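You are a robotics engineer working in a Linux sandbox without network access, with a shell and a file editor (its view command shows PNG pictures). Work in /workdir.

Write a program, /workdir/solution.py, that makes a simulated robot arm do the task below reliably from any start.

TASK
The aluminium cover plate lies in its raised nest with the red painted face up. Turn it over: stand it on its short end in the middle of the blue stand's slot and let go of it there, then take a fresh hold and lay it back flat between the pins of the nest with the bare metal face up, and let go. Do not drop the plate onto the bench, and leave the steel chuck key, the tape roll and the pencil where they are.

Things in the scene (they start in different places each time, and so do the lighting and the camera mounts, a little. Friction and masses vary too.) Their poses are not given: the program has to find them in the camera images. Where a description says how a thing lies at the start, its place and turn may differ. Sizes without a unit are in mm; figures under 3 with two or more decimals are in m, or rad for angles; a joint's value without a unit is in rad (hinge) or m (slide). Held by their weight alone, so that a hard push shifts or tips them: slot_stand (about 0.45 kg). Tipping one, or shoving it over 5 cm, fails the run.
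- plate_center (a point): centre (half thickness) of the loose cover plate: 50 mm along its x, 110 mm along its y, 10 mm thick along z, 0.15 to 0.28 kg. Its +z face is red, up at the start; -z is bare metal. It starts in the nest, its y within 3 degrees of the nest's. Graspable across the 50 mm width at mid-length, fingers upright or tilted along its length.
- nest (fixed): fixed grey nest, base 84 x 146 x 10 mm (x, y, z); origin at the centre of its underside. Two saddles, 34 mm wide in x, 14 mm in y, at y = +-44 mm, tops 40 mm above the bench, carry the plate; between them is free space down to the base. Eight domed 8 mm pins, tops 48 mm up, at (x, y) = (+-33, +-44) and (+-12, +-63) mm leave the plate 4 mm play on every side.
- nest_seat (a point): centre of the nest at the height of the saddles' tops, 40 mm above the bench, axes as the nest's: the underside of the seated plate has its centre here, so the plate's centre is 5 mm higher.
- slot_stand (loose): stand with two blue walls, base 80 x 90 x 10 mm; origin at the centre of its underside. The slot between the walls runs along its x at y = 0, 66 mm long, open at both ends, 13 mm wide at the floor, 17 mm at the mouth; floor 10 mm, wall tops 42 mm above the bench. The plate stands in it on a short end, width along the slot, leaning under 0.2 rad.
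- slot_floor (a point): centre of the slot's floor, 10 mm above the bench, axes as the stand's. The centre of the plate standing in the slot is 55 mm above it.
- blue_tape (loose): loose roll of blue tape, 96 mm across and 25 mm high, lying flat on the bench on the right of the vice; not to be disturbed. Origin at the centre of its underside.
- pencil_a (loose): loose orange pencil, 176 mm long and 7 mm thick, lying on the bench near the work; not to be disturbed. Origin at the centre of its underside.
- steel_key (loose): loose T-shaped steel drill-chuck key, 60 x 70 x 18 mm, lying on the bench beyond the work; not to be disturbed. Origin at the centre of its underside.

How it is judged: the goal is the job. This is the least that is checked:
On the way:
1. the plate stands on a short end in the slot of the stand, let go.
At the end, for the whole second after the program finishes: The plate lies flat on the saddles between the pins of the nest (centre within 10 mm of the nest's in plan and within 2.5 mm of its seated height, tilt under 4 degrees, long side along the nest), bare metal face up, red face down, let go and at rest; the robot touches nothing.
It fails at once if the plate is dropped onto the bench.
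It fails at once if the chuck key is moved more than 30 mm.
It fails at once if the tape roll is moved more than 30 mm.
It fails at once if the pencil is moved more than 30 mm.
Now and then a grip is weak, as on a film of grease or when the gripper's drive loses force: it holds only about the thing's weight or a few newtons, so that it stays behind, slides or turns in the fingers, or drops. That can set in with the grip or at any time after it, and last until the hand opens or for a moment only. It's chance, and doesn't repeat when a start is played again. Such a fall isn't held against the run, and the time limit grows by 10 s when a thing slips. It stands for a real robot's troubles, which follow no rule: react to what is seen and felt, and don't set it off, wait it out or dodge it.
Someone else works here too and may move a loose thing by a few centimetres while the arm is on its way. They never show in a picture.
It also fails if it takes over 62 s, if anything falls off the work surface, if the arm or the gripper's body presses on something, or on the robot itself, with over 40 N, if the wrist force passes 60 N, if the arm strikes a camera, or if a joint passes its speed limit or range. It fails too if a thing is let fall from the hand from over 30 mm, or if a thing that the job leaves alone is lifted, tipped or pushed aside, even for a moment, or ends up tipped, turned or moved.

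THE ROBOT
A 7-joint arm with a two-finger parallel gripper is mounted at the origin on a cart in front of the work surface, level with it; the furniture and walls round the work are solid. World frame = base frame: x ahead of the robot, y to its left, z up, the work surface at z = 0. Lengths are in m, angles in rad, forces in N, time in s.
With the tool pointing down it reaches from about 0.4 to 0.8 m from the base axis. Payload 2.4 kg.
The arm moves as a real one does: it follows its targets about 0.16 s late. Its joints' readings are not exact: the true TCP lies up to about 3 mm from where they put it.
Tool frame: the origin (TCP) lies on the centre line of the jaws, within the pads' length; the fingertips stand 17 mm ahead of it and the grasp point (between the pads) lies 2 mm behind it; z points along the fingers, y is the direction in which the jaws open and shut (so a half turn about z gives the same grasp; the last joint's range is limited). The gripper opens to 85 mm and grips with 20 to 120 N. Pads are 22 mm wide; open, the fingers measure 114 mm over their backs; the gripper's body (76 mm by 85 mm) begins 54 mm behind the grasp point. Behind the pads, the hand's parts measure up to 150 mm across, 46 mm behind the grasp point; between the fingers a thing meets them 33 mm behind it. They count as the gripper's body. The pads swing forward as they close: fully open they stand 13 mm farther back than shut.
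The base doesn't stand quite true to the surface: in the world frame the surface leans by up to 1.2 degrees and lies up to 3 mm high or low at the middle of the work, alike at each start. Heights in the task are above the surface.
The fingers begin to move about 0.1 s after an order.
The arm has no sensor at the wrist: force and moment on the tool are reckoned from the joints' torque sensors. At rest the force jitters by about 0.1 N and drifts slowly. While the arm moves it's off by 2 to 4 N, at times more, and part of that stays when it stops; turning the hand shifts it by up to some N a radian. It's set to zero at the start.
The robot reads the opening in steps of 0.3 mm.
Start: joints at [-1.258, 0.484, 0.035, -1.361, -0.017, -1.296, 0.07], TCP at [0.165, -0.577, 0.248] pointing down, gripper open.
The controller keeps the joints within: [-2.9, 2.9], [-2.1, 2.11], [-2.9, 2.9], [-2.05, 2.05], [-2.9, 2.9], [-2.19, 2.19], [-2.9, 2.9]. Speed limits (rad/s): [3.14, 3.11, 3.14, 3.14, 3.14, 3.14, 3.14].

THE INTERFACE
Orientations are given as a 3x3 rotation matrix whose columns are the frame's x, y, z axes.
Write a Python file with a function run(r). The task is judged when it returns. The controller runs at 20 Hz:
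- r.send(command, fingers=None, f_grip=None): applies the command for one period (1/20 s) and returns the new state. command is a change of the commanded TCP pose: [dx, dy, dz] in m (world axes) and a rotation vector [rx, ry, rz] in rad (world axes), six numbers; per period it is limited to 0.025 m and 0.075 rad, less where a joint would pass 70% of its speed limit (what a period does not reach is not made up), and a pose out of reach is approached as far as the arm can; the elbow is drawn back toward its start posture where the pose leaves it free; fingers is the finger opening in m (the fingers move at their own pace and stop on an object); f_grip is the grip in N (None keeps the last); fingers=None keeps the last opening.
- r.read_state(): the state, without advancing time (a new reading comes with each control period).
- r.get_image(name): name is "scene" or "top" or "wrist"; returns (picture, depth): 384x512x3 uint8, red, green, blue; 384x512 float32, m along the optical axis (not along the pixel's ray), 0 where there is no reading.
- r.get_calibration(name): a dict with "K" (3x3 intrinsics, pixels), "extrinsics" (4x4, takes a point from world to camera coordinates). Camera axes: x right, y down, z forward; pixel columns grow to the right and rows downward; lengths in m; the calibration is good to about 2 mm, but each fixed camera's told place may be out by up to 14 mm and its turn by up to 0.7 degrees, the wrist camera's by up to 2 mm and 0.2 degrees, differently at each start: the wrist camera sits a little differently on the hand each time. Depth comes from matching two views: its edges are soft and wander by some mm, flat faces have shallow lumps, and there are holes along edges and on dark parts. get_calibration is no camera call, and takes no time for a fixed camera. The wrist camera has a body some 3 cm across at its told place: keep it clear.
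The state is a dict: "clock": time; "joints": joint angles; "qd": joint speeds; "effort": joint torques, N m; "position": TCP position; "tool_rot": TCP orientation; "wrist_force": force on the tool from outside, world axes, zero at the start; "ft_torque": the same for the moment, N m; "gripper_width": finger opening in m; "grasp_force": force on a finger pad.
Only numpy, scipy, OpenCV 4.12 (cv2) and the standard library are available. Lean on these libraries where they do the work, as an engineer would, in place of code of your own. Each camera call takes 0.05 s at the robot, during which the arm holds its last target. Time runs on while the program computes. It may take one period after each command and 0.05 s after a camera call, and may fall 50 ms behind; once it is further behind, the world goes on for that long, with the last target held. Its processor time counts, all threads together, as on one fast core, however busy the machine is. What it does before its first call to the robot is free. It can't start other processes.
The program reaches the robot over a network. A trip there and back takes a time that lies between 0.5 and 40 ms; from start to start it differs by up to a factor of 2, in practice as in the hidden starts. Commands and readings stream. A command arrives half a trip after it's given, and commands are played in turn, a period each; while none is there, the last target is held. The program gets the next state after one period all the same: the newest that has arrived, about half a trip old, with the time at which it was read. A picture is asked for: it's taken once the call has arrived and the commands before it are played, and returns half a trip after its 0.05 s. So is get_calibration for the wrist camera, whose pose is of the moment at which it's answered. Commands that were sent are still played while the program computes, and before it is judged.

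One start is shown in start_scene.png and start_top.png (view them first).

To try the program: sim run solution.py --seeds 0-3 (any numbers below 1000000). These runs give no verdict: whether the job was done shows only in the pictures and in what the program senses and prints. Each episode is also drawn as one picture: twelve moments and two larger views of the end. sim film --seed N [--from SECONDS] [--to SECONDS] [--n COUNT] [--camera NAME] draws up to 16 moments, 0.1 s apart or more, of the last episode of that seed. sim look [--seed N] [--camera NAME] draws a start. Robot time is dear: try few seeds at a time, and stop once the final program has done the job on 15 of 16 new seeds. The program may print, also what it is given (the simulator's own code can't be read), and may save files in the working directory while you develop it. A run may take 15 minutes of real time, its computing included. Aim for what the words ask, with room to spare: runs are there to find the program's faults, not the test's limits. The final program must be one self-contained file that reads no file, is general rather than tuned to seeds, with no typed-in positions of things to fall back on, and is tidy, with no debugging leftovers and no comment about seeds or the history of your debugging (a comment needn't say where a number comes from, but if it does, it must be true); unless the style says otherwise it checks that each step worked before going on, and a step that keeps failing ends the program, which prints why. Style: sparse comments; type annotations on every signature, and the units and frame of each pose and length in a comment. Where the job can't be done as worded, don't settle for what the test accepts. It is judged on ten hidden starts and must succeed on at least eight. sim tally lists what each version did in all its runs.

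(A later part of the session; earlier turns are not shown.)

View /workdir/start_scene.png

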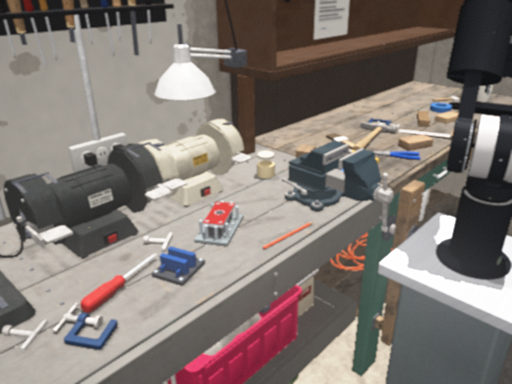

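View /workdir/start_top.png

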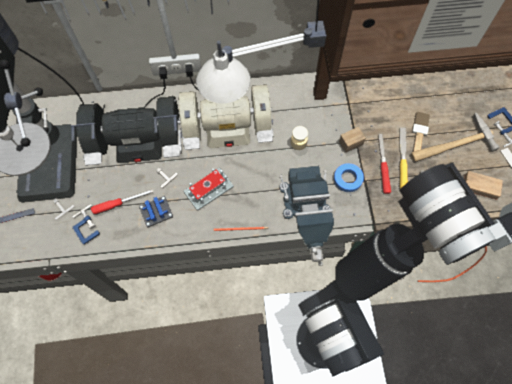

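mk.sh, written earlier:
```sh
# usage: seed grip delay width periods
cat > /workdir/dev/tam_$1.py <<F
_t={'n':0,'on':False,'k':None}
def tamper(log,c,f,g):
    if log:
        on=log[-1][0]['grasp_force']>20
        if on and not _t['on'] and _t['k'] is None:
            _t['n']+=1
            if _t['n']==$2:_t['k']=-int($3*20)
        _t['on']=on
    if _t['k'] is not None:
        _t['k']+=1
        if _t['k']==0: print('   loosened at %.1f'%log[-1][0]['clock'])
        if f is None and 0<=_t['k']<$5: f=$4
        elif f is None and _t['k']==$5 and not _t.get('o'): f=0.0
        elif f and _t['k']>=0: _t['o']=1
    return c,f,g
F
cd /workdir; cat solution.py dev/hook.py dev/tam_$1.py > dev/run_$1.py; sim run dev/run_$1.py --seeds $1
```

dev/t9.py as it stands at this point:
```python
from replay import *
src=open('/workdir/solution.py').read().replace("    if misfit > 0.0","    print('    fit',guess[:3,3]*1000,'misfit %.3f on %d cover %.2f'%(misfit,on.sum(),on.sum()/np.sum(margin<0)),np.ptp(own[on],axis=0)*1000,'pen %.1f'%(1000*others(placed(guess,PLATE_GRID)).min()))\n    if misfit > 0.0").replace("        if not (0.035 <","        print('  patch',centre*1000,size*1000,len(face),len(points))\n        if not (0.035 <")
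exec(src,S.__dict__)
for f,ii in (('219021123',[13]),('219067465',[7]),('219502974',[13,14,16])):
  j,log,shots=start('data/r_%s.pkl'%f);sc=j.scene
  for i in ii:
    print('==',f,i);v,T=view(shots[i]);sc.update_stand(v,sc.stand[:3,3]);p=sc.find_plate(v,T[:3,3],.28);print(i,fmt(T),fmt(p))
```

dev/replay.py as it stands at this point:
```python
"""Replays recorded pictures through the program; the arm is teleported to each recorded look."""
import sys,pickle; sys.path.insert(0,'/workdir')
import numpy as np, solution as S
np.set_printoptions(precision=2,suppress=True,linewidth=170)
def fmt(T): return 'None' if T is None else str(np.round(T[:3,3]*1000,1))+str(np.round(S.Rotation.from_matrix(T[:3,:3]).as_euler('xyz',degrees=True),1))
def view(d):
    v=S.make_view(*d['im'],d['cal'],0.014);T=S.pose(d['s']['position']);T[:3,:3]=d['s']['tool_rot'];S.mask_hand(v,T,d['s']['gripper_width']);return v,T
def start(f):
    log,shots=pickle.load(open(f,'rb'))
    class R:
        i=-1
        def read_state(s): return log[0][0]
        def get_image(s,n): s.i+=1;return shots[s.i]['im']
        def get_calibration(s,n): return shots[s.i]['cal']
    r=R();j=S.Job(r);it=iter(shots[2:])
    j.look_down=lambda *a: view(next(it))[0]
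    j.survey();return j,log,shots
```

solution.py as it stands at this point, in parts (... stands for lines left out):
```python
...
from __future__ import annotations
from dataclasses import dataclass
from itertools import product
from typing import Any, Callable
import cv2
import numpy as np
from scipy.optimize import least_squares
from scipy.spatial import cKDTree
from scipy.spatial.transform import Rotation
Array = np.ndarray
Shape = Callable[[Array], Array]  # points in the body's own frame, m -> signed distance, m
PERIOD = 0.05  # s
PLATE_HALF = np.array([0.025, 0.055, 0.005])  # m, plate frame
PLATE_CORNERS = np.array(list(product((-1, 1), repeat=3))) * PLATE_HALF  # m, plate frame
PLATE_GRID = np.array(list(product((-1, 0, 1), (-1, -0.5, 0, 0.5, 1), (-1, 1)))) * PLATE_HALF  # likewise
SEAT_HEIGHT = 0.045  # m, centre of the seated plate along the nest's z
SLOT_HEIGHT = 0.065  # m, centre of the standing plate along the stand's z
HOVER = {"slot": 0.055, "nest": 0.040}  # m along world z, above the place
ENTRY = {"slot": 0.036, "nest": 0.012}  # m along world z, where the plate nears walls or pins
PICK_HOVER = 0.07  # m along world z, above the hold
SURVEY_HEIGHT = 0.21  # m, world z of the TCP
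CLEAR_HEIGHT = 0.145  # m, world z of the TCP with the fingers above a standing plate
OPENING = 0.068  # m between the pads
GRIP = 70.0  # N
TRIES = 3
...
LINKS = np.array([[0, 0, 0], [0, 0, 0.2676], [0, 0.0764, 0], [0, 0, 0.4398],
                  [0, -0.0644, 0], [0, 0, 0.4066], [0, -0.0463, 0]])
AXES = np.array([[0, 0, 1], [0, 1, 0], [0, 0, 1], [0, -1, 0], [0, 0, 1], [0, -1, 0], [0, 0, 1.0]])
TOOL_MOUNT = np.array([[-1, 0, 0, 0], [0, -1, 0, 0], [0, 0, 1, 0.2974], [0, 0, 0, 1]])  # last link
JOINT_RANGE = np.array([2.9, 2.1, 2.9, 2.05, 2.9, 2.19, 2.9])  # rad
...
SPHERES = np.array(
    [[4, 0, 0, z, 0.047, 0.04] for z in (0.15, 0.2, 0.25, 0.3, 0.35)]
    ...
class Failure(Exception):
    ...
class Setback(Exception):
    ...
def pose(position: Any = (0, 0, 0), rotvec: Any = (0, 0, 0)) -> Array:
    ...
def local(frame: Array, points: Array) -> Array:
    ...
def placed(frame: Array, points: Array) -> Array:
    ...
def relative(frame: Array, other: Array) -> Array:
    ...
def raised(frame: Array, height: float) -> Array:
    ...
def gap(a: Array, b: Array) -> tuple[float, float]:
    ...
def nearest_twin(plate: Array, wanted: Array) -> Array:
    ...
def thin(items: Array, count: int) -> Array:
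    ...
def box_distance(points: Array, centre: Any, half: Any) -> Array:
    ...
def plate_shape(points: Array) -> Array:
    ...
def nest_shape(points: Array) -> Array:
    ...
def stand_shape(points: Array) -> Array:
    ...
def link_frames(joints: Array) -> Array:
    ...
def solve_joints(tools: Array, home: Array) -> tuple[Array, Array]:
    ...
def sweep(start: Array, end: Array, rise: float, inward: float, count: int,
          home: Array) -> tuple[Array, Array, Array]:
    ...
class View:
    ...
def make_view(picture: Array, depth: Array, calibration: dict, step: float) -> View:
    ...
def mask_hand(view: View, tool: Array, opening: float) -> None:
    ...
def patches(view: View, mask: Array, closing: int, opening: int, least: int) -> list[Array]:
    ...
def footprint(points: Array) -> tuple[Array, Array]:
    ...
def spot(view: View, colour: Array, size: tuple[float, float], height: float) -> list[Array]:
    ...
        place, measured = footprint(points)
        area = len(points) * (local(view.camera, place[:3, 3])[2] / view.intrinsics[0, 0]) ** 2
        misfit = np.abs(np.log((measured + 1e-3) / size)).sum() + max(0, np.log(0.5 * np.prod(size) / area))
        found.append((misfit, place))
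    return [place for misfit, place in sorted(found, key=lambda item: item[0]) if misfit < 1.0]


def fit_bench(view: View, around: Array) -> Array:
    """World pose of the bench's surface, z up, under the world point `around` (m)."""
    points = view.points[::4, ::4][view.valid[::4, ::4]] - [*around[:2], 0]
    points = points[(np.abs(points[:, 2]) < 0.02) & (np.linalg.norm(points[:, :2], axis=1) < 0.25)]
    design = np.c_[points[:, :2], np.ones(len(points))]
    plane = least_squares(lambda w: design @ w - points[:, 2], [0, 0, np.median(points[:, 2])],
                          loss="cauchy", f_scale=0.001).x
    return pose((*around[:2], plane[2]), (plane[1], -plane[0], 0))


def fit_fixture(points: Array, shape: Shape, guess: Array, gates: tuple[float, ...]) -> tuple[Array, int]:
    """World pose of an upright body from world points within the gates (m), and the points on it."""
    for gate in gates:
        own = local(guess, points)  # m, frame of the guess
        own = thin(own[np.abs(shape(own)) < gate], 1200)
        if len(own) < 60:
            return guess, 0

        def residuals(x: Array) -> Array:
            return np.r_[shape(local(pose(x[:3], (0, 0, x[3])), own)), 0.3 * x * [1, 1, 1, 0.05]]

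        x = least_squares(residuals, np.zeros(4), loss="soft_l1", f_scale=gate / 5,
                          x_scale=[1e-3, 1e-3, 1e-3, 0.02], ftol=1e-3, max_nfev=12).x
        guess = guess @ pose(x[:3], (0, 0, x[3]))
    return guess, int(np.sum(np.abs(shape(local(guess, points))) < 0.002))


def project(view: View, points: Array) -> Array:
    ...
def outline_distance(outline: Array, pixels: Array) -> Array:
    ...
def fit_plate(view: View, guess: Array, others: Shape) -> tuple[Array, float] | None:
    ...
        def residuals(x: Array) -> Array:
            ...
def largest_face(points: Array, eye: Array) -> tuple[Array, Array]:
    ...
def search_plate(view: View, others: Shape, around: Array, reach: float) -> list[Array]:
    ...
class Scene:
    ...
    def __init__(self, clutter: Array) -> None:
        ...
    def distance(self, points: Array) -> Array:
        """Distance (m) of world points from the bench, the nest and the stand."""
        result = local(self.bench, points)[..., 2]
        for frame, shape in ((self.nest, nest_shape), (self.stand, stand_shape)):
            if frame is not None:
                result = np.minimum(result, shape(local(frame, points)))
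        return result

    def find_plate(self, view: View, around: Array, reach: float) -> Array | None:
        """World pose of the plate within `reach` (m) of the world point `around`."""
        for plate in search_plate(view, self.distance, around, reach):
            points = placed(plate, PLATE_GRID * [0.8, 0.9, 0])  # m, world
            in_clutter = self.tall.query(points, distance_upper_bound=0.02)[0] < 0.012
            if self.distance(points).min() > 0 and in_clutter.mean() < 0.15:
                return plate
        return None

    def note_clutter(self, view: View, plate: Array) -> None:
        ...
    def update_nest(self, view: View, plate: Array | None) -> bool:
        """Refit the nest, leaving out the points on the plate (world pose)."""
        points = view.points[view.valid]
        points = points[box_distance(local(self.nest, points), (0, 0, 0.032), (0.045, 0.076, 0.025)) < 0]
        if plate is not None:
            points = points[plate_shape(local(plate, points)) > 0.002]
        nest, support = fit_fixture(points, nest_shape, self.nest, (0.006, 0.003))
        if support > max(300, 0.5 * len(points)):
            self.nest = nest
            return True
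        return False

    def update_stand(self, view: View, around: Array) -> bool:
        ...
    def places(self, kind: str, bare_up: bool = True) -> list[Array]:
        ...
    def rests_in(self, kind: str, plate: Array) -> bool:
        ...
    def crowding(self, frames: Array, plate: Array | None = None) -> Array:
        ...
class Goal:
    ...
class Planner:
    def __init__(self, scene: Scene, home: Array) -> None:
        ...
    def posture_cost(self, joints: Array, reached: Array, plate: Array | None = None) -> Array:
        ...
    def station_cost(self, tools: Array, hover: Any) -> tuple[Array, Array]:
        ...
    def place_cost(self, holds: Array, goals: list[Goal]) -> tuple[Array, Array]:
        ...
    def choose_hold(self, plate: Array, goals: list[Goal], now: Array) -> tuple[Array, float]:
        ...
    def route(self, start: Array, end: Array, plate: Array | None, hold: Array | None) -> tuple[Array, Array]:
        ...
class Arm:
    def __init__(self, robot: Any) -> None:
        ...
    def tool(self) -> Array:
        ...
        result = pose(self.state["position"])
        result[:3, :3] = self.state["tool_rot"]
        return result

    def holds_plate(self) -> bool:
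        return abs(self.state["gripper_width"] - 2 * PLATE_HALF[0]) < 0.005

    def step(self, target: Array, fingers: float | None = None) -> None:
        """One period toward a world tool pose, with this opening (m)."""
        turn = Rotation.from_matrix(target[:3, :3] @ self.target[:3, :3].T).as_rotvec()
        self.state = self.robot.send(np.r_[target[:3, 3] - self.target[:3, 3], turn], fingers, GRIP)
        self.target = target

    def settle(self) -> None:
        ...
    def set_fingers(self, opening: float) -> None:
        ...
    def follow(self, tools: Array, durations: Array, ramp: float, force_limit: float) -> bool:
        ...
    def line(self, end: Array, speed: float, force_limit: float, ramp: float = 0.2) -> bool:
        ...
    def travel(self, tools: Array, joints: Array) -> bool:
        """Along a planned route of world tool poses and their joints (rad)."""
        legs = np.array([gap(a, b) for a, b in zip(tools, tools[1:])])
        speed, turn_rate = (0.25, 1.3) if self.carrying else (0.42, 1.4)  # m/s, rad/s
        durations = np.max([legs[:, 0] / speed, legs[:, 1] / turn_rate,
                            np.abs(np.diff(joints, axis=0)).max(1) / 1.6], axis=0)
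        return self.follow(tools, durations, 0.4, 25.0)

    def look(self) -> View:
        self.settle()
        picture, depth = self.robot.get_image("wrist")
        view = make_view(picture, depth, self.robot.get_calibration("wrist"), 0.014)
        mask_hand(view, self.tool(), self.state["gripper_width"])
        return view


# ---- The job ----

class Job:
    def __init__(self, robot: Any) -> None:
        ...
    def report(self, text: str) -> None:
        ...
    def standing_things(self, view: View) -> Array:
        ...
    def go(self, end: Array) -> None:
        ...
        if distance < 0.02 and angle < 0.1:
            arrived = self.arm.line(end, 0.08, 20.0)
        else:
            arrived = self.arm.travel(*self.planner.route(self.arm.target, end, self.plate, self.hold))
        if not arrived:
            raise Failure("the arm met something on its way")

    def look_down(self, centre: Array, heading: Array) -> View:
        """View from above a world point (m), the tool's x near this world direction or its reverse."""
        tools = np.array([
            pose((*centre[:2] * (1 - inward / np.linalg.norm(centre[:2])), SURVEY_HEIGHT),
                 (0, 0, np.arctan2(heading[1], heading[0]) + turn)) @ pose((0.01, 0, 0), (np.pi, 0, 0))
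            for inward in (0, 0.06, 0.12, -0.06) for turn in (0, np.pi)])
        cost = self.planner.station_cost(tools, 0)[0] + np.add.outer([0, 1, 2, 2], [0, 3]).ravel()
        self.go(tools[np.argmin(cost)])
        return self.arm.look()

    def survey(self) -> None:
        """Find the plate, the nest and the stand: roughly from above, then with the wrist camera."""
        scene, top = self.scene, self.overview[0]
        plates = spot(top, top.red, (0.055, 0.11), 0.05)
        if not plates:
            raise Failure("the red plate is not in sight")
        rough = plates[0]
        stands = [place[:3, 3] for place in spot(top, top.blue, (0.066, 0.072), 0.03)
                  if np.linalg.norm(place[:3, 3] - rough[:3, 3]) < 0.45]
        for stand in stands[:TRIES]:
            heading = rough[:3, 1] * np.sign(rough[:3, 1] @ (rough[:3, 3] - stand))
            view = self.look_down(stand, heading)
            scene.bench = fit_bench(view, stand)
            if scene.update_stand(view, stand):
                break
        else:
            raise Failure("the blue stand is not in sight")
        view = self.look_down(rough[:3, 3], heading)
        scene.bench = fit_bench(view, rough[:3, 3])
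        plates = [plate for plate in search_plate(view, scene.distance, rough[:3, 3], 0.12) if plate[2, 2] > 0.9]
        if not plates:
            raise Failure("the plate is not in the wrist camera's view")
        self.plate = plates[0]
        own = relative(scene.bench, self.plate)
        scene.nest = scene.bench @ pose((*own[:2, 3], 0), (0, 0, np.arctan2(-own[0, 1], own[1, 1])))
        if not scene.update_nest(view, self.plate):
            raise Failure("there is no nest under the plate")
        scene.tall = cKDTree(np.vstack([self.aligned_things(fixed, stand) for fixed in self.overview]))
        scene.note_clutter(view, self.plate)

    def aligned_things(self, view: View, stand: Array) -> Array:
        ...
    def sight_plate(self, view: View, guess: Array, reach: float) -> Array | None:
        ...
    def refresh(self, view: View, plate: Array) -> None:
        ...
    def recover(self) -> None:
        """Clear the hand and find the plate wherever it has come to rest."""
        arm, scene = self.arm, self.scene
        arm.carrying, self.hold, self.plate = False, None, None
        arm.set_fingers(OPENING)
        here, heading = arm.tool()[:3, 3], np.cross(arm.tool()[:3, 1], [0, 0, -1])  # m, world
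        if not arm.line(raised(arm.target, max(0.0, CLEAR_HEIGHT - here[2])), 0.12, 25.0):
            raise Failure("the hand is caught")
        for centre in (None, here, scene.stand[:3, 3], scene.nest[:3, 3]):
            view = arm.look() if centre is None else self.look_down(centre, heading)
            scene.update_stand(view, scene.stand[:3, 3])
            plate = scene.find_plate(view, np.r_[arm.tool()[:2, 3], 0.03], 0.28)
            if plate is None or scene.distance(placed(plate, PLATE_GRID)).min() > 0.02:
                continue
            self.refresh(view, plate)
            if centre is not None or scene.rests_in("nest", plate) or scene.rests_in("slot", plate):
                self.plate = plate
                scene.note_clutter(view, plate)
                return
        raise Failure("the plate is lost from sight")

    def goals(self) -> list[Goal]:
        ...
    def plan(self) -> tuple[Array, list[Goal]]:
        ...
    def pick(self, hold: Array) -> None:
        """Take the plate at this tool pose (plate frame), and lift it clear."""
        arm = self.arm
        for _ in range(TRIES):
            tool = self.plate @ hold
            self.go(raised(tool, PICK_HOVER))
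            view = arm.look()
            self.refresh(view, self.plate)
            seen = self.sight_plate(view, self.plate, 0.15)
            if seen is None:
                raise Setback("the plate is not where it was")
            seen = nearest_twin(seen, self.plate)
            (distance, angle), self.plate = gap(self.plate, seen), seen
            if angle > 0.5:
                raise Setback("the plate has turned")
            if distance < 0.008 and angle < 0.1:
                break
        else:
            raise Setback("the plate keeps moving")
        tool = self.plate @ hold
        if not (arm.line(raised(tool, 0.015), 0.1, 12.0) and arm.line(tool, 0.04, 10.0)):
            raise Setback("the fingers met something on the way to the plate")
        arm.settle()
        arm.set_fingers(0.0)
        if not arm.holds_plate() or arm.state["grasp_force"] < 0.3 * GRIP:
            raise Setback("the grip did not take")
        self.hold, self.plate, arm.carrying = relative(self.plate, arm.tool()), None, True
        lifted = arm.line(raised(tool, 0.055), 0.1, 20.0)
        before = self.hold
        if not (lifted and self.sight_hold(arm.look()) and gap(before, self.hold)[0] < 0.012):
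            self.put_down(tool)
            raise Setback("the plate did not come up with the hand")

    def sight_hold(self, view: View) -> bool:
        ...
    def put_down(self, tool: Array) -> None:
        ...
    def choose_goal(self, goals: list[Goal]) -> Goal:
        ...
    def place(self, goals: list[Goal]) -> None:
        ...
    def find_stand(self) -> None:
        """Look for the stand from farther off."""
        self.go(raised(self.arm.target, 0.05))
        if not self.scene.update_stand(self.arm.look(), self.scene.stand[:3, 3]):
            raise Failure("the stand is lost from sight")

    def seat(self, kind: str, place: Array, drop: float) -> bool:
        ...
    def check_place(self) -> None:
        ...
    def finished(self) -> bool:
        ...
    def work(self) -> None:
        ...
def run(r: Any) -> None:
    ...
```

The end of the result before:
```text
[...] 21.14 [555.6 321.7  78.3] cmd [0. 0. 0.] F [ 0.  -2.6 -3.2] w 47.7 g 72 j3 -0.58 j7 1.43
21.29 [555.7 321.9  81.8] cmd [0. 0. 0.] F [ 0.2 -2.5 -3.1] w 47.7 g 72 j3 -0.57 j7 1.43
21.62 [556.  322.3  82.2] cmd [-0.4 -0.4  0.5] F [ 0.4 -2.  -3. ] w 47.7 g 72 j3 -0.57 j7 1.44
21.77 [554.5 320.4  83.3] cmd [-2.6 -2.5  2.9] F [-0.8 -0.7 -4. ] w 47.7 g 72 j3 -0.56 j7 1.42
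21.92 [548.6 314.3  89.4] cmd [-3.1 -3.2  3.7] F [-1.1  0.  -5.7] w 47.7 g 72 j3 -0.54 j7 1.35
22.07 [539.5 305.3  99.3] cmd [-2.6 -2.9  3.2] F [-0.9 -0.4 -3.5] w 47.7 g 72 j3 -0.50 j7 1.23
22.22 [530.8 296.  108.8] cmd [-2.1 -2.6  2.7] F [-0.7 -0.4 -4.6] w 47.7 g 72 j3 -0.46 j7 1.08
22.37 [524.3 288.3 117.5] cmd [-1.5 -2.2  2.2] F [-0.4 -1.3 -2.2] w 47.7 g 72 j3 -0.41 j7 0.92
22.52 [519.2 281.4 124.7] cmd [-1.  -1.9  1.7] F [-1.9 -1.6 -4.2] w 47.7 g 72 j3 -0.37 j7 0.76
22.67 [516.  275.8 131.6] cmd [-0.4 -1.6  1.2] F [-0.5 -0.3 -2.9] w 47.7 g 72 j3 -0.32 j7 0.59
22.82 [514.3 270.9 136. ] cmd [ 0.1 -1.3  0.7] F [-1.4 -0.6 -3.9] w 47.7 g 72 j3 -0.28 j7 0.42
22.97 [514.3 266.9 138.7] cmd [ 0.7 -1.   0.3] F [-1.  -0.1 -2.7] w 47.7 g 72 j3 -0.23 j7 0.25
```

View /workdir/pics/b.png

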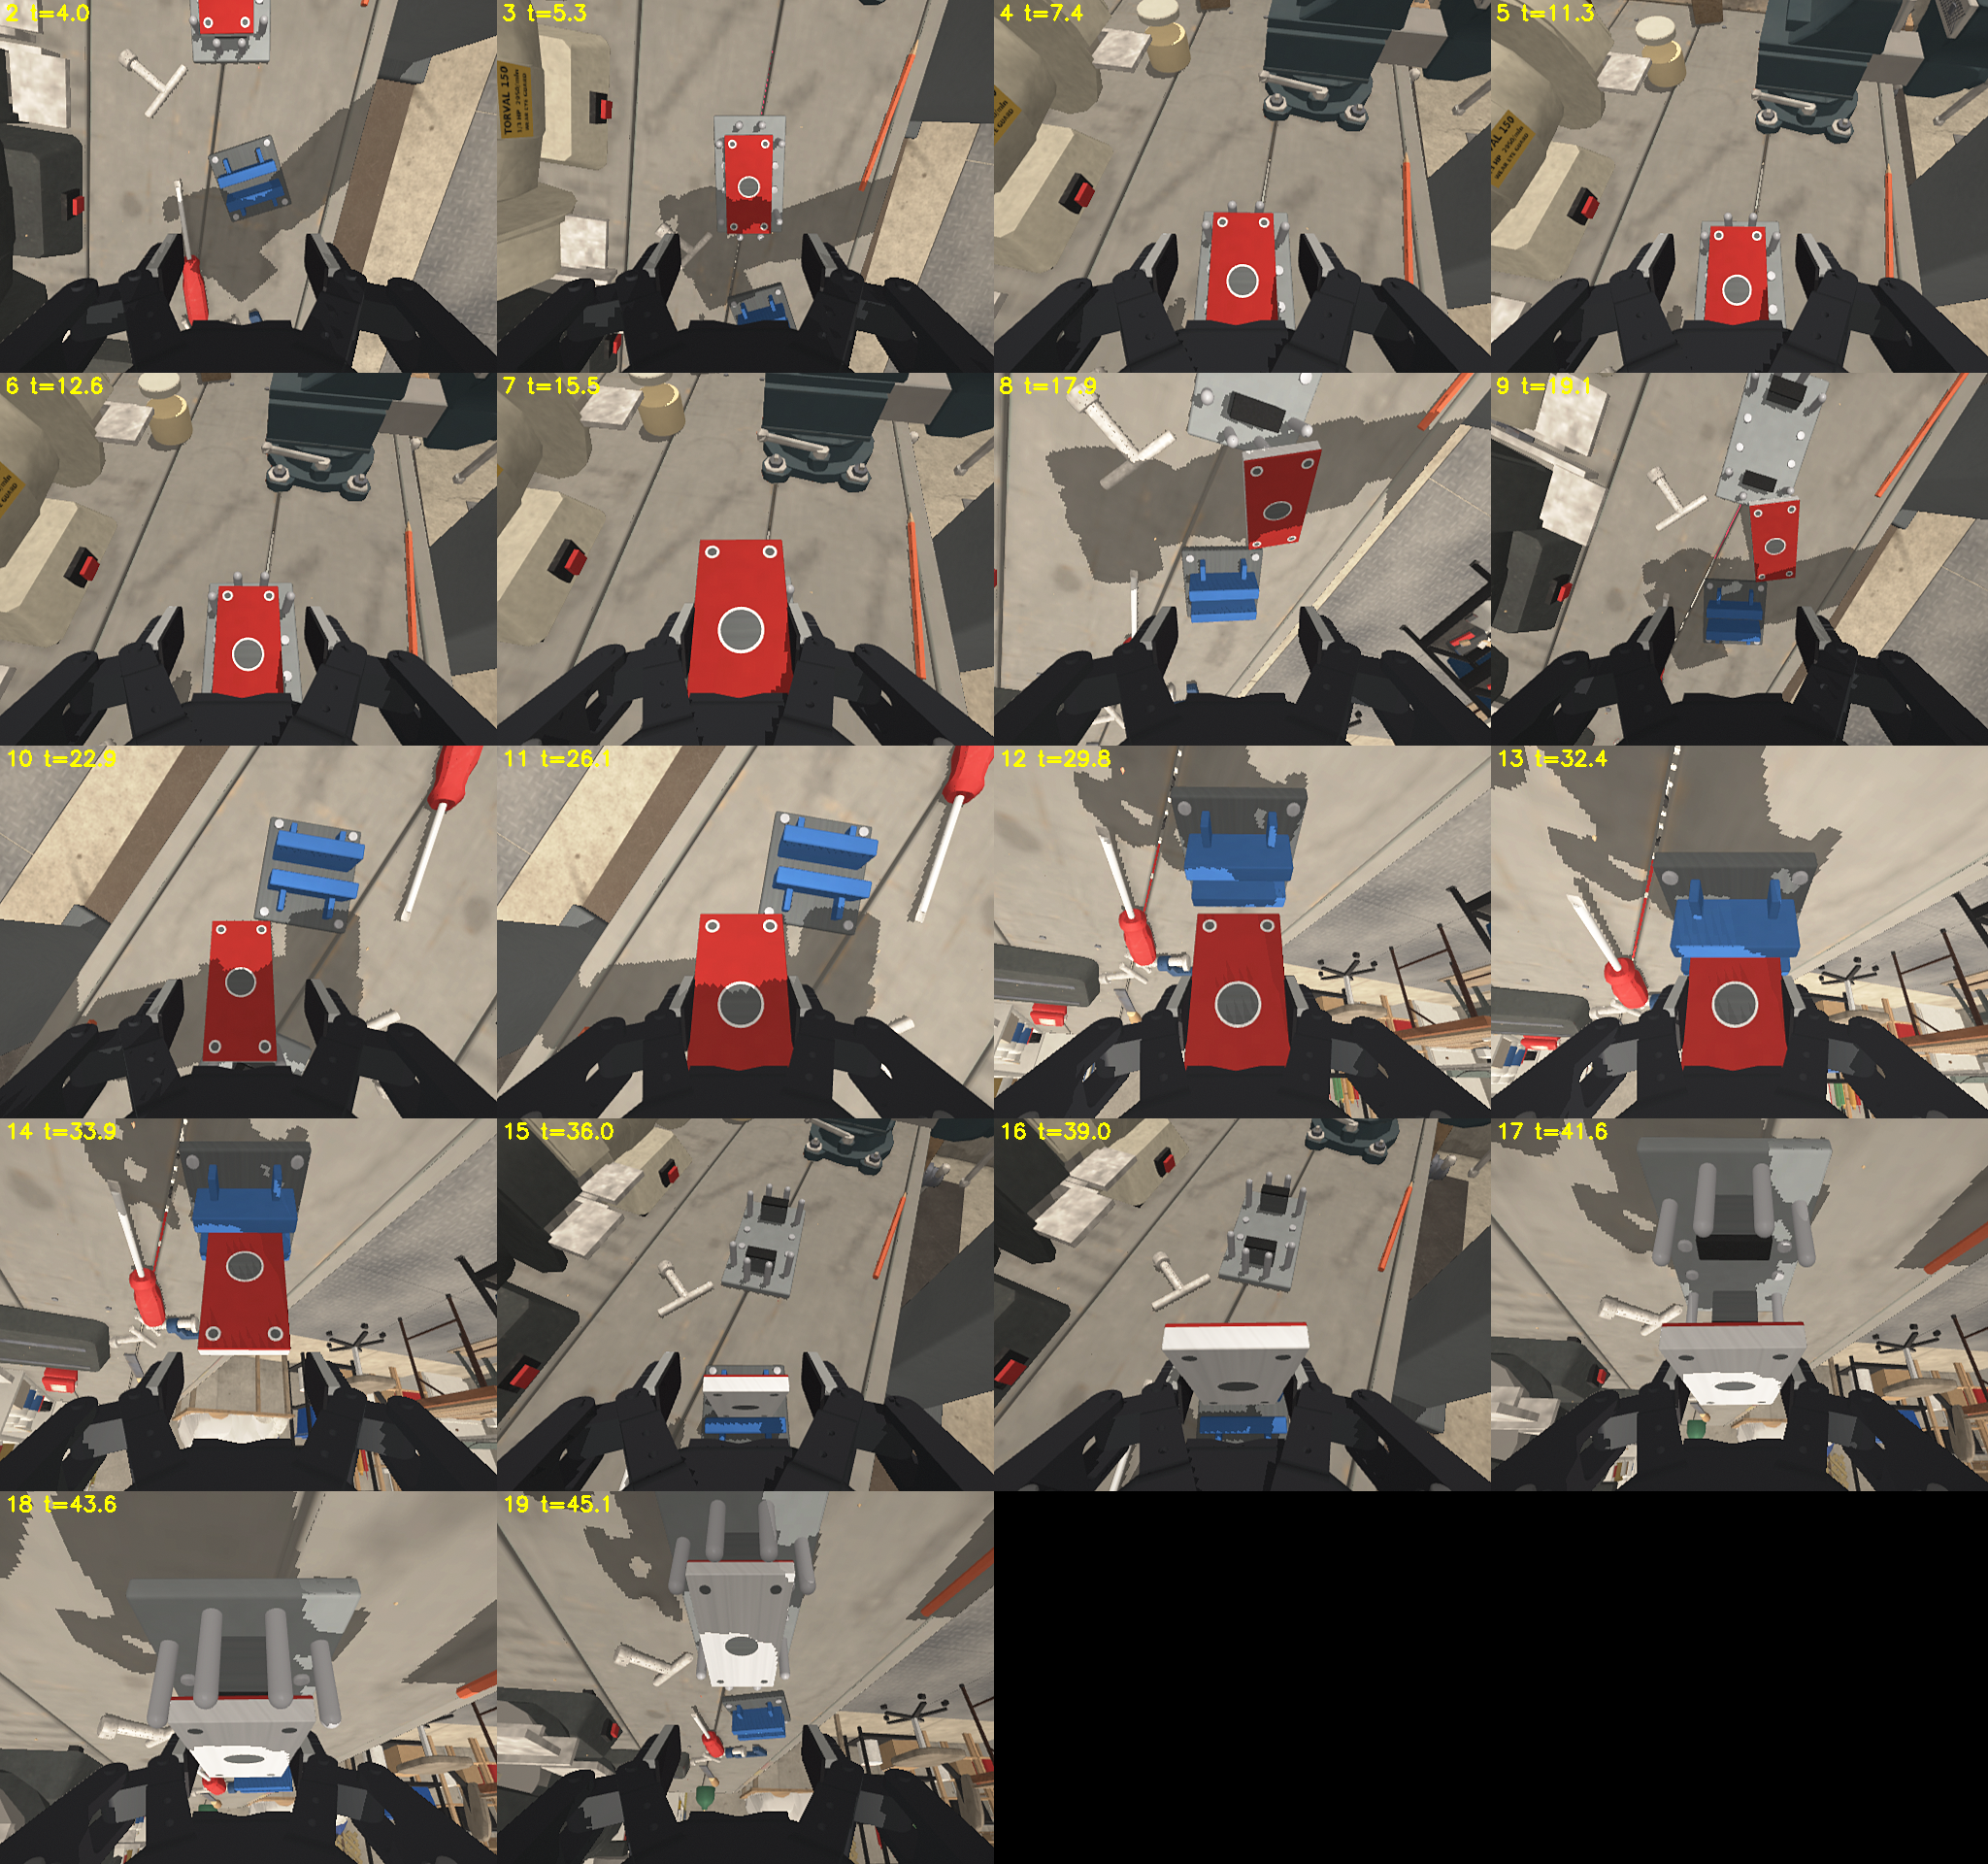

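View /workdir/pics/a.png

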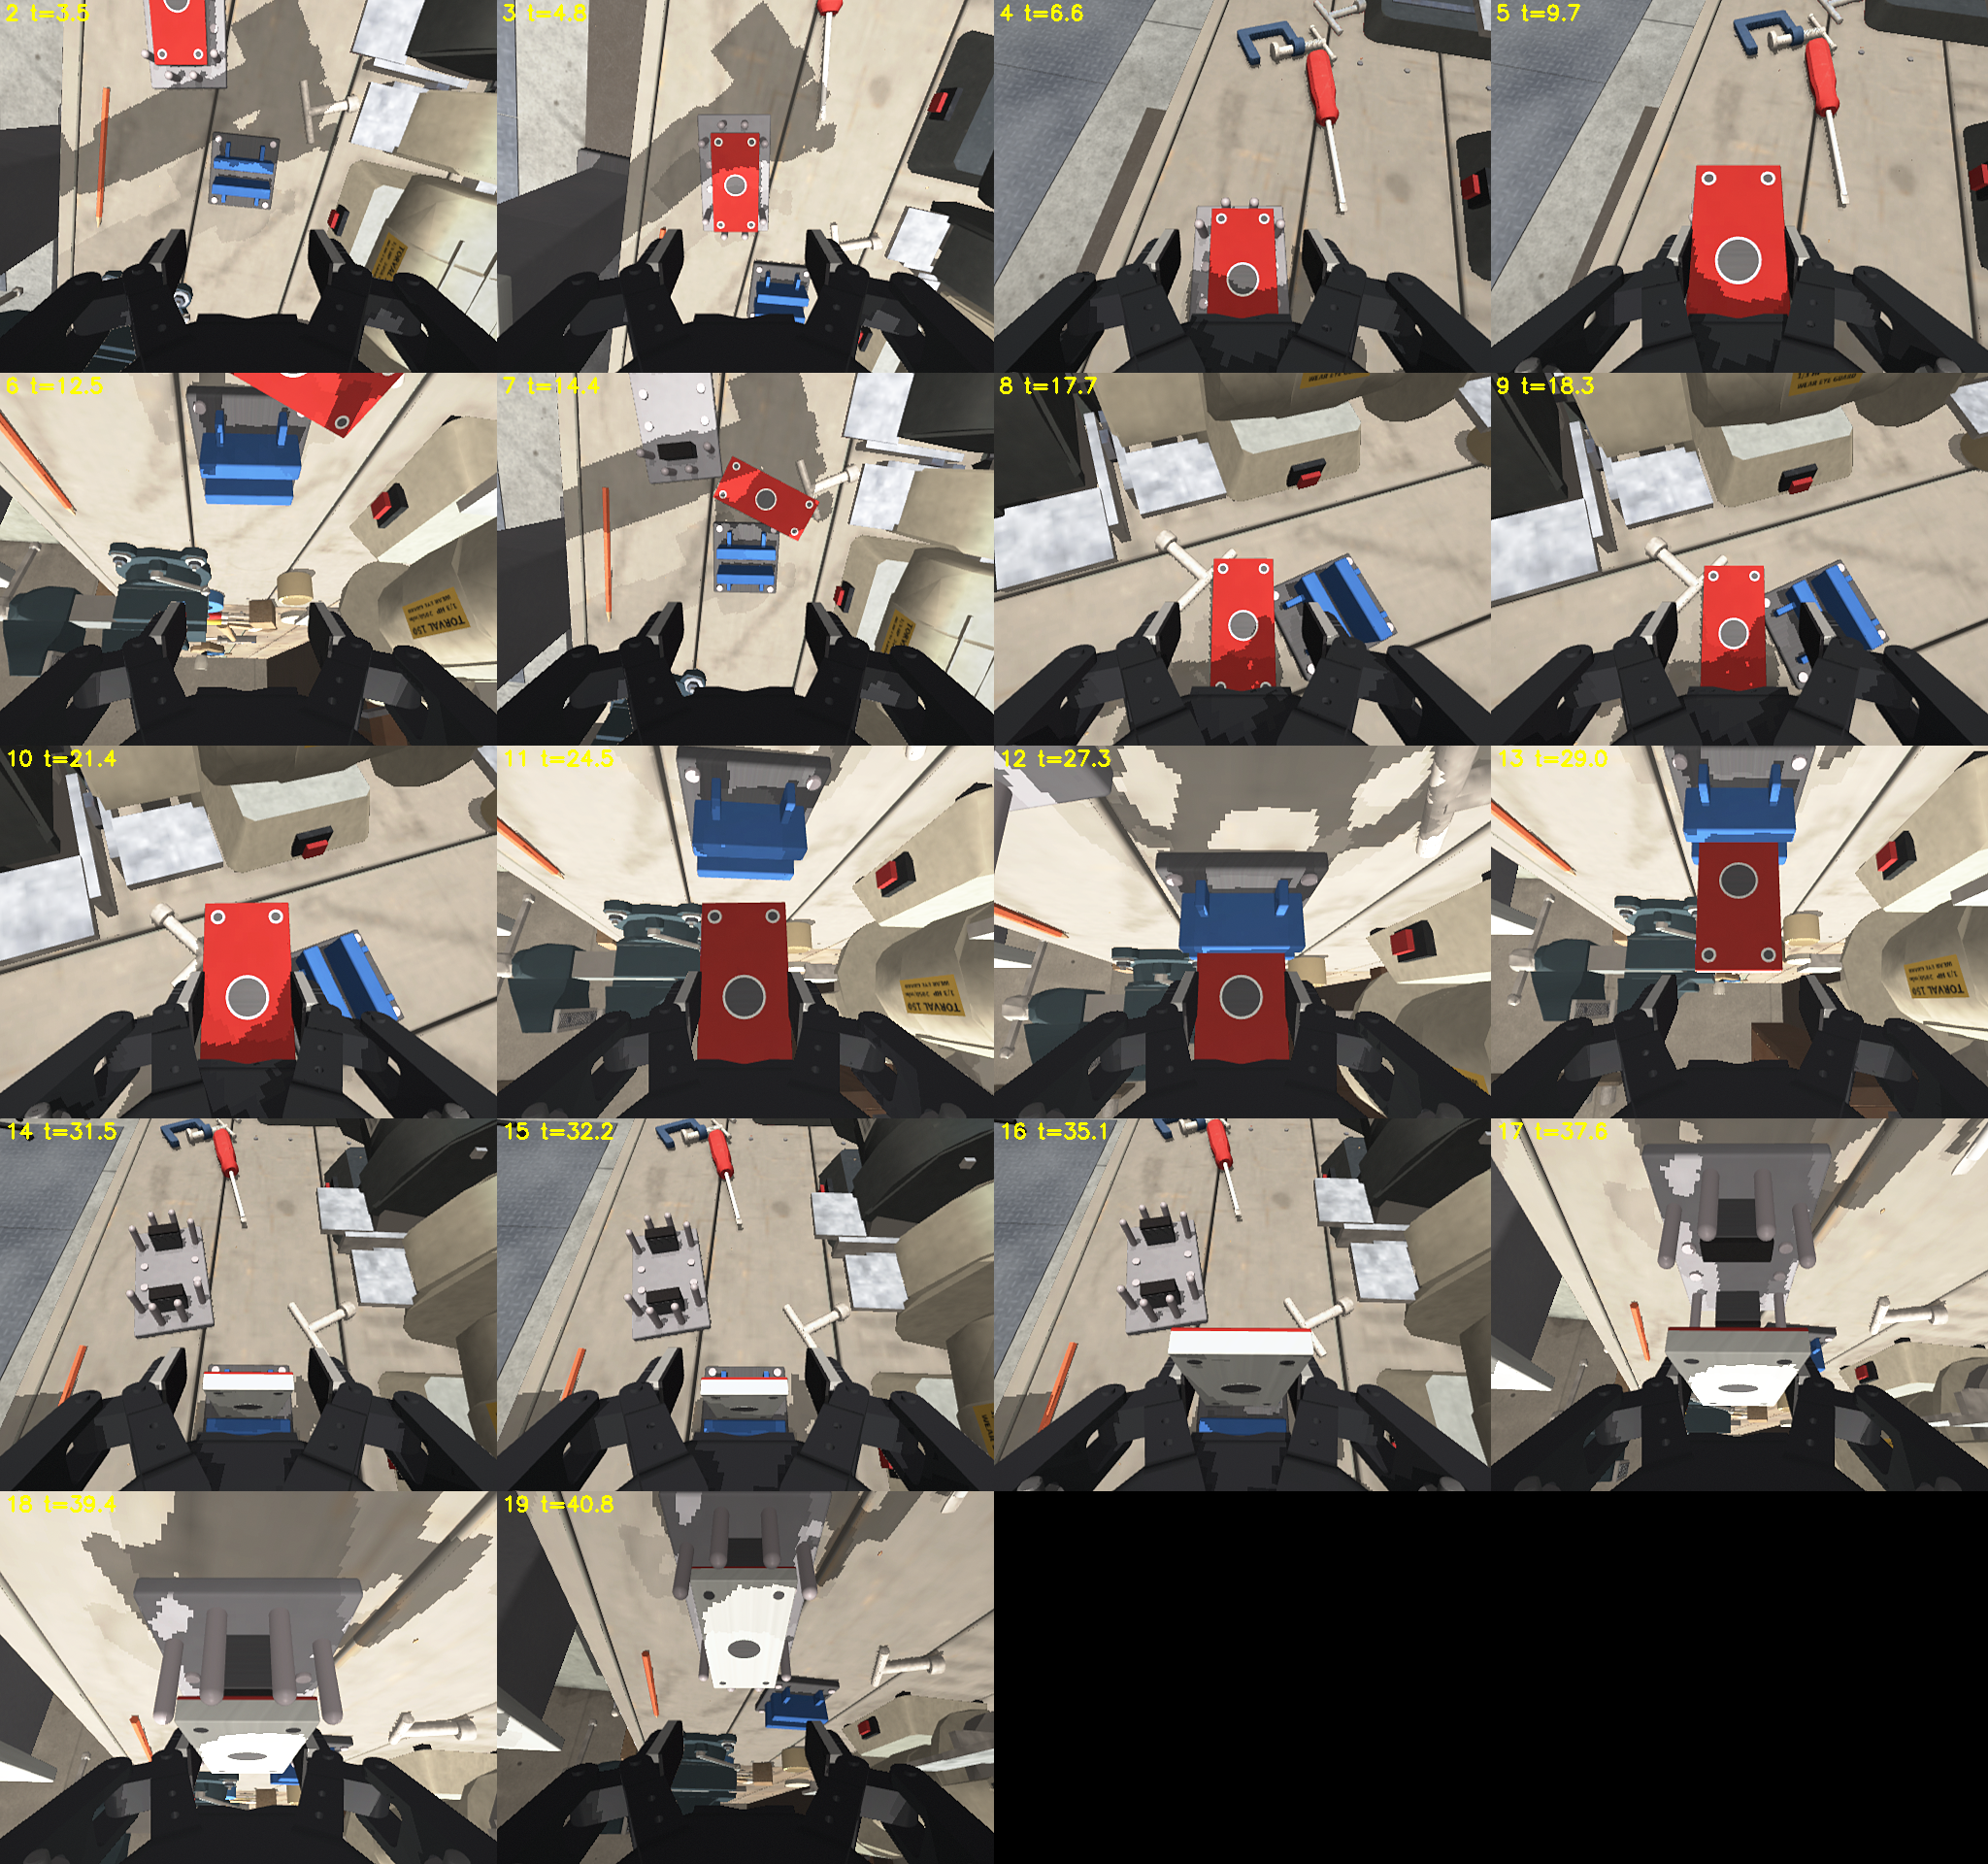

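```bash
cd /workdir; cat > dev/t11.py <<'E'
from replay import *
import glob
j,log,shots=start('data/r_219795656.pkl');sc=j.scene
for a in ((7,8,9),(13,14,15)):
    p=None
    for i in a:
        v,T=view(shots[i]);sc.update_stand(v,sc.stand[:3,3]);g=sc.find_plate(v,T[:3,3],.28)
        if p is None:p=g
        else:
            f=S.fit_plate(v,p,sc.distance);p=f[0] if f else g;print(f and f[1])
        print(i,fmt(p),fmt(g),fmt(sc.stand))
print('standing plate: release view -> pick view')
for f in sorted(glob.glob('data/r_*')):
    j,log,shots=start(f);sc=j.scene;p=None
    for d in shots[4:]:
        if d['s']['gripper_width']<.06: p=None;continue
        v,T=view(d);sc.update_stand(v,sc.stand[:3,3])
        if p is not None:
            r=S.fit_plate(v,p,sc.distance);print(f,fmt(S.relative(sc.stand,p)),r and fmt(S.relative(p,r[0])),r and r[1]);break
        p=sc.find_plate(v,T[:3,3],.15)
        if p is not None and not sc.rests_in('slot',p): p=None
E
python3 dev/t11.py
```

```text
7 [556.3 325.9  16.6][-5.   3.2 71. ] [556.3 325.9  16.6][-5.   3.2 71. ] [544.3 251.    3.1][  -0.8    0.1 -173.2]
0.020566933047326826
8 [560.5 319.2  17.6][-4.9  3.1 70.9] [560.6 319.   17.5][-4.9  3.  70.9] [547.8 244.1   4.1][  -0.8    0.  -173.6]
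0.024392025399266295
9 [561.  318.9  17.7][-5.   3.2 70.8] [561.  318.8  17.7][-5.   2.9 70.7] [547.4 244.    4. ][  -0.8    0.  -174. ]
13 [545.7 251.3  64.7][-88.7  -0.2   2.2] [545.7 251.3  64.7][-88.7  -0.2   2.2] [545.6 252.   -0.4][  -0.8   -0.  -178.1]
0.0
14 [545.9 254.1  72.5][-89.5  -0.1   2.3] [545.9 254.1  72.6][  89.5    0.1 -177.8] [544.5 252.8   7.1][  -0.8   -0.  -178.1]
0.0
15 [545.5 254.3  72.5][-89.6   0.2   2.6] [545.5 254.3  72.5][  89.6   -0.2 -177.4] [545.  253.2   7.2][  -0.8   -0.  -178.2]
standing plate: release view -> pick view
data/r_218907644.pkl [ 1.   1.5 61.9][ -89.9    0.2 -179.2] [ 1.4 -3.7  0.8][-0.2  0.  -0.4] 0.0003123048094940662
data/r_218909267.pkl [-2.5 -0.5 64.4][  89.9   -0.  -179.7] [-0.4  0.9 -0.2][ 0.3  0.2 -0.4] 0.0006357279084551812
data/r_219004744.pkl [ 0.3 -0.7 58.5][-89.9   0.4 179.8] [ 0.4 -6.7  0.8][-0.4 -0.4  0.1] 0.0006056935190793458
data/r_219015140.pkl [-0.2 -2.3 62.8][  89.9   -0.1 -178.3] [-0.7  2.8  2.4][ 0.4  0.2 -0.4] 0.00030339805825242716
data/r_219016274.pkl [ 0.5  0.5 60.9][ -89.8   -0.  -180. ] [ 0.8 -4.8  0.1][-0.4  0.2  0.2] 0.0
data/r_219021123.pkl [-1.5 -2.  65.8][ 89.5   0.3 179.6] [ 0.2 -0.   1.8][0.8 0.1 0.1] 0.000946969696969697
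data/r_219067465.pkl [-2.4  1.3 63. ][ 90.   -0.5 179.5] [ 0.2  2.5 -1.1][ 0.3  0.2 -0.4] 0.0
data/r_219076003.pkl [-0.9 -0.1 65.3][ -89.9    0.1 -179.9] [ 1.4 -6.   0.3][-0.3 -0.1  0.1] 0.009187172542441582
data/r_219461155.pkl [-1.1  2.1 63.2][ 89.8  -0.3 179.9] [-0.1  2.1 -0.1][ 0.4 -0.1 -0.4] 0.0017676767676767678
data/r_219502974.pkl [ 1.5  1.2 60.1][ -89.9    0.1 -179.6] [ 1.4 -5.3  0.2][-1.   0.  -0.1] 0.0004916420845624386
data/r_219795656.pkl [-1.   0.7 57.6][ -89.6   -0.3 -179.7] [ 0.4 -7.7  3. ][-0.8 -0.1  0.1] 0.0
data/r_219853147.pkl [-0.3 -2.4 64.4][ 89.8   0.6 179.9] [0.3 0.9 2.2][0.5 0.4 0.7] 0.00128493414712496
```

```bash
cd /workdir; python3 - <<'E'
s=open('solution.py').read()
def rep(a,b,n=1):
    global s
    assert s.count(a)==n,a
    s=s.replace(a,b)
def between(a,b,new):
    global s
    i=s.index(a);j=s.index(b,i);s=s[:i]+new+s[j:]
between("def fit_bench","def fit_fixture","")
rep('''    def find_plate(''','''    def update_bench(self, view: View) -> None:
        """Refit the bench. Its seen height varies with the hand's pose; nest and stand go with it."""
        around = np.r_[view.camera[:2, 3], 0]  # m, world
        points = view.points[::5, ::5][view.valid[::5, ::5]] - around
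        points = points[(np.abs(points[:, 2]) < 0.02) & (np.linalg.norm(points, axis=1) < 0.28)]
        if len(points) < 400:
            return
        design = np.c_[points[:, :2], np.ones(len(points))]
        plane = least_squares(lambda w: design @ w - points[:, 2], [0, 0, np.percentile(points[:, 2], 35)],
                              loss="cauchy", f_scale=0.001, x_scale=[0.01, 0.01, 0.001], ftol=1e-4)
        if np.mean(np.abs(plane.fun) < 0.0015) < 0.5:
            return
        self.bench = pose(around + [0, 0, plane.x[2]], (plane.x[1], -plane.x[0], 0))
        self.nest, self.stand = (None if frame is None else raised(frame, -local(self.bench, frame[:3, 3])[2])
                                 for frame in (self.nest, self.stand))

    def find_plate(''')
rep("            scene.bench = fit_bench(view, stand)\n","")
rep("        scene.bench = fit_bench(view, rough[:3, 3])\n","")
s=s.replace("self.arm.look()","self.look()").replace("arm.look()","self.look()")
rep('''    def look_down(''','''    def look(self) -> View:
        view = self.arm.look()
        self.scene.update_bench(view)
        return view

    def look_down(''')
rep("self.nest, (0.006, 0.003))","self.nest, (0.009, 0.003))")
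rep('''    def step(self''','''    def grips_firmly(self) -> bool:
        return self.holds_plate() and self.state["grasp_force"] > 0.6 * GRIP

    def step(self''')
rep('''if not arm.holds_plate() or arm.state["grasp_force"] < 0.3 * GRIP:''',"if not arm.grips_firmly():")
rep('''        if not (lifted and self.sight_hold(self.look()) and gap(before, self.hold)[0] < 0.012):
            self.put_down(tool)
            raise Setback("the plate did not come up with the hand")
''','''        if not (lifted and self.sight_hold(self.look()) and gap(before, self.hold)[0] < 0.012
                and arm.grips_firmly()):
            self.put_down(tool)
            raise Setback("the grip is weak, or the plate did not come up with the hand")
''')
open('solution.py','w').write(s)
E
sed -i 's/    j.look_down=lambda \*a: view(next(it))\[0\]/    def ld(*a):\n        v=view(next(it))[0];j.scene.update_bench(v);return v\n    j.look_down=ld/' dev/replay.py
cat > dev/t12.py <<'E'
from replay import *
import time
for f in ('219795656','219853147'):
    j,log,shots=start('data/r_%s.pkl'%f);sc=j.scene
    for d in shots[4:]:
        v,T=view(d);t=time.time();b=sc.bench;sc.update_bench(v);t=time.time()-t;z=sc.stand[2,3];ok=sc.update_stand(v,sc.stand[:3,3]);print(b is not sc.bench,fmt(sc.bench),'%.3f'%t,ok,'%.1f'%((sc.stand[2,3]-z)*1e3))
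E
python3 dev/t12.py; sh dev/mk.sh 11 2 1.5 0.0505 2;  sh dev/mk.sh 12 1 2.9 0.0505 2
```

```text
True [451.2 380.6   8.7][0.8 0.1 0. ] 0.003 False 0.0
True [454.4 379.8   8.7][0.8 0.1 0. ] 0.002 False 0.0
True [523.3 396.3   3.1][1.1 0.1 0. ] 0.003 True -0.7
True [530.8 338.6   5.3][0.9 0.1 0. ] 0.003 True -0.6
True [543.3 339.1   6.3][1.  0.1 0. ] 0.003 True -0.7
True [547.6 331.9   6.2][1.  0.1 0. ] 0.003 True -0.6
True [547.9 332.8   6.3][1.  0.1 0. ] 0.002 True -0.6
True [525.6 405.    3.2][1.1 0.1 0. ] 0.004 True -0.6
True [540.8 406.9   3.1][1.1 0.1 0. ] 0.003 True -0.7
True [540.3 407.    3.4][1.2 0.1 0. ] 0.003 True -0.6
True [547.2 212.9   7.1][0.9 0.1 0. ] 0.002 True -0.6
True [547.3 216.3   7.1][0.9 0.1 0. ] 0.003 True -0.5
True [547.8 217.4   7.2][0.9 0.1 0. ] 0.002 True -0.5
True [415.8 541.2   5.1][1.  0.1 0. ] 0.002 False 0.0
True [415.1 539.9   5.2][1.1 0.2 0. ] 0.004 True -1.3
True [414.9 540.1   5. ][1.  0.1 0. ] 0.002 True -0.9
True [492.  307.4   5.6][0.9 0.1 0. ] 0.002 False 0.0
True [493.4 306.8   5.6][0.8 0.1 0. ] 0.002 False 0.0
True [493.5 309.2   5.5][0.9 0.1 0. ] 0.002 False 0.0
True [494.2 309.3   5.5][0.8 0.1 0. ] 0.002 False 0.0
True [528.3 309.4   4.5][ 0.8 -0.1 -0. ] 0.003 True -0.6
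True [508.3 329.1   5.1][ 0.9 -0.1 -0. ] 0.003 True -0.8
True [425.2 395.4   6.6][0.8 0.1 0. ] 0.003 True -0.6
True [420.8 395.6   6.5][0.9 0.1 0. ] 0.003 True -0.5
True [497.6 343.8   5.3][ 0.7 -0.1 -0. ] 0.002 True -0.6
True [496.1 344.8   5.1][ 0.7 -0.1 -0. ] 0.003 True -0.6
True [495.8 344.8   5.2][ 0.7 -0.2 -0. ] 0.002 True -0.5
True [429.1 506.8   7.7][0.8 0.1 0. ] 0.002 True -0.5
True [428.9 504.1   7.9][0.8 0.1 0. ] 0.002 True -0.5
True [519.9 133.1   2.6][ 0.6 -0.1 -0. ] 0.002 False 0.0
True [519.7 133.3   2.6][ 0.6 -0.1 -0. ] 0.002 True -1.5
True [519.7 133.5   2.6][ 0.6 -0.1 -0. ] 0.002 True -1.1
seed 11: ran (31.92 s, 0.69 s of it while the program computed)
  peaks (forces smoothed over 0.04 s; joint_speed as a share of its limit): {'wrist_N': 7.36, 'joint_speed': 0.46}
  printed:
          15.9 seat slot True [-1.5 -0.9 66.9][ 89.9  -0.1 180. ] at [423.2 474.2   6.3][  -0.8   -0.1 -170.8]
          17.3 finished slot True [-0.6 -0.3 65.1][  90.     0.1 -179.4] at [423.2 474.2   6.2][  -0.8   -0.1 -171. ]
     17.3 s  the plate stands in the slot, let go
       loosened at 23.0
     25.9 s  plate or nest out of line by 26 mm, 0.01 rad
          28.9 seat nest True [ 0.3  0.4 45.3][178.9   0.  179.9] at [422.6 274.7   3.4][0.9 0.1 6.6]
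          30.5 finished nest True [ 0.   0.9 45. ][179.8  -0.1 179.7] at [422.4 274.8   3.2][0.9 0.1 6.5]
     30.5 s  done: the plate lies in the nest, bare face up
    /workdir/data/r_219965781.pkl
seed 11 drawn, picture: /workdir/pics/film_23_11.png
1 run
seed 12: ran (30.82 s, 0.99 s of it while the program computed)
  peaks (forces smoothed over 0.04 s; joint_speed as a share of its limit): {'wrist_N': 9.96, 'joint_speed': 0.48}
  printed:
       loosened at 11.4
     12.1 s  plate or slot out of line by 28 mm, 0.01 rad
          16.7 seat slot True [ 0.7  0.4 65.3][-89.9   0.  180. ] at [461.1 244.1   1.8][  -0.8   -0.  -171.4]
          18.2 finished slot True [ 0.   0.3 65. ][-89.5   0.1 179.5] at [461.  244.1   1.8][  -0.8   -0.  -171.4]
     18.1 s  the plate stands in the slot, let go
          28.0 seat nest True [-0.6 -0.  45. ][-179.1   -0.    -0.1] at [464.6 434.1   5.1][ 0.8  0.1 10.2]
          29.5 finished nest True [-0.2  0.3 44.9][-179.7   -0.1    0.3] at [464.2 434.2   4.9][ 0.8  0.1 10.1]
     29.4 s  done: the plate lies in the nest, bare face up
    /workdir/data/r_220003508.pkl
seed 12 drawn, picture: /workdir/pics/film_24_12.png
1 run
```

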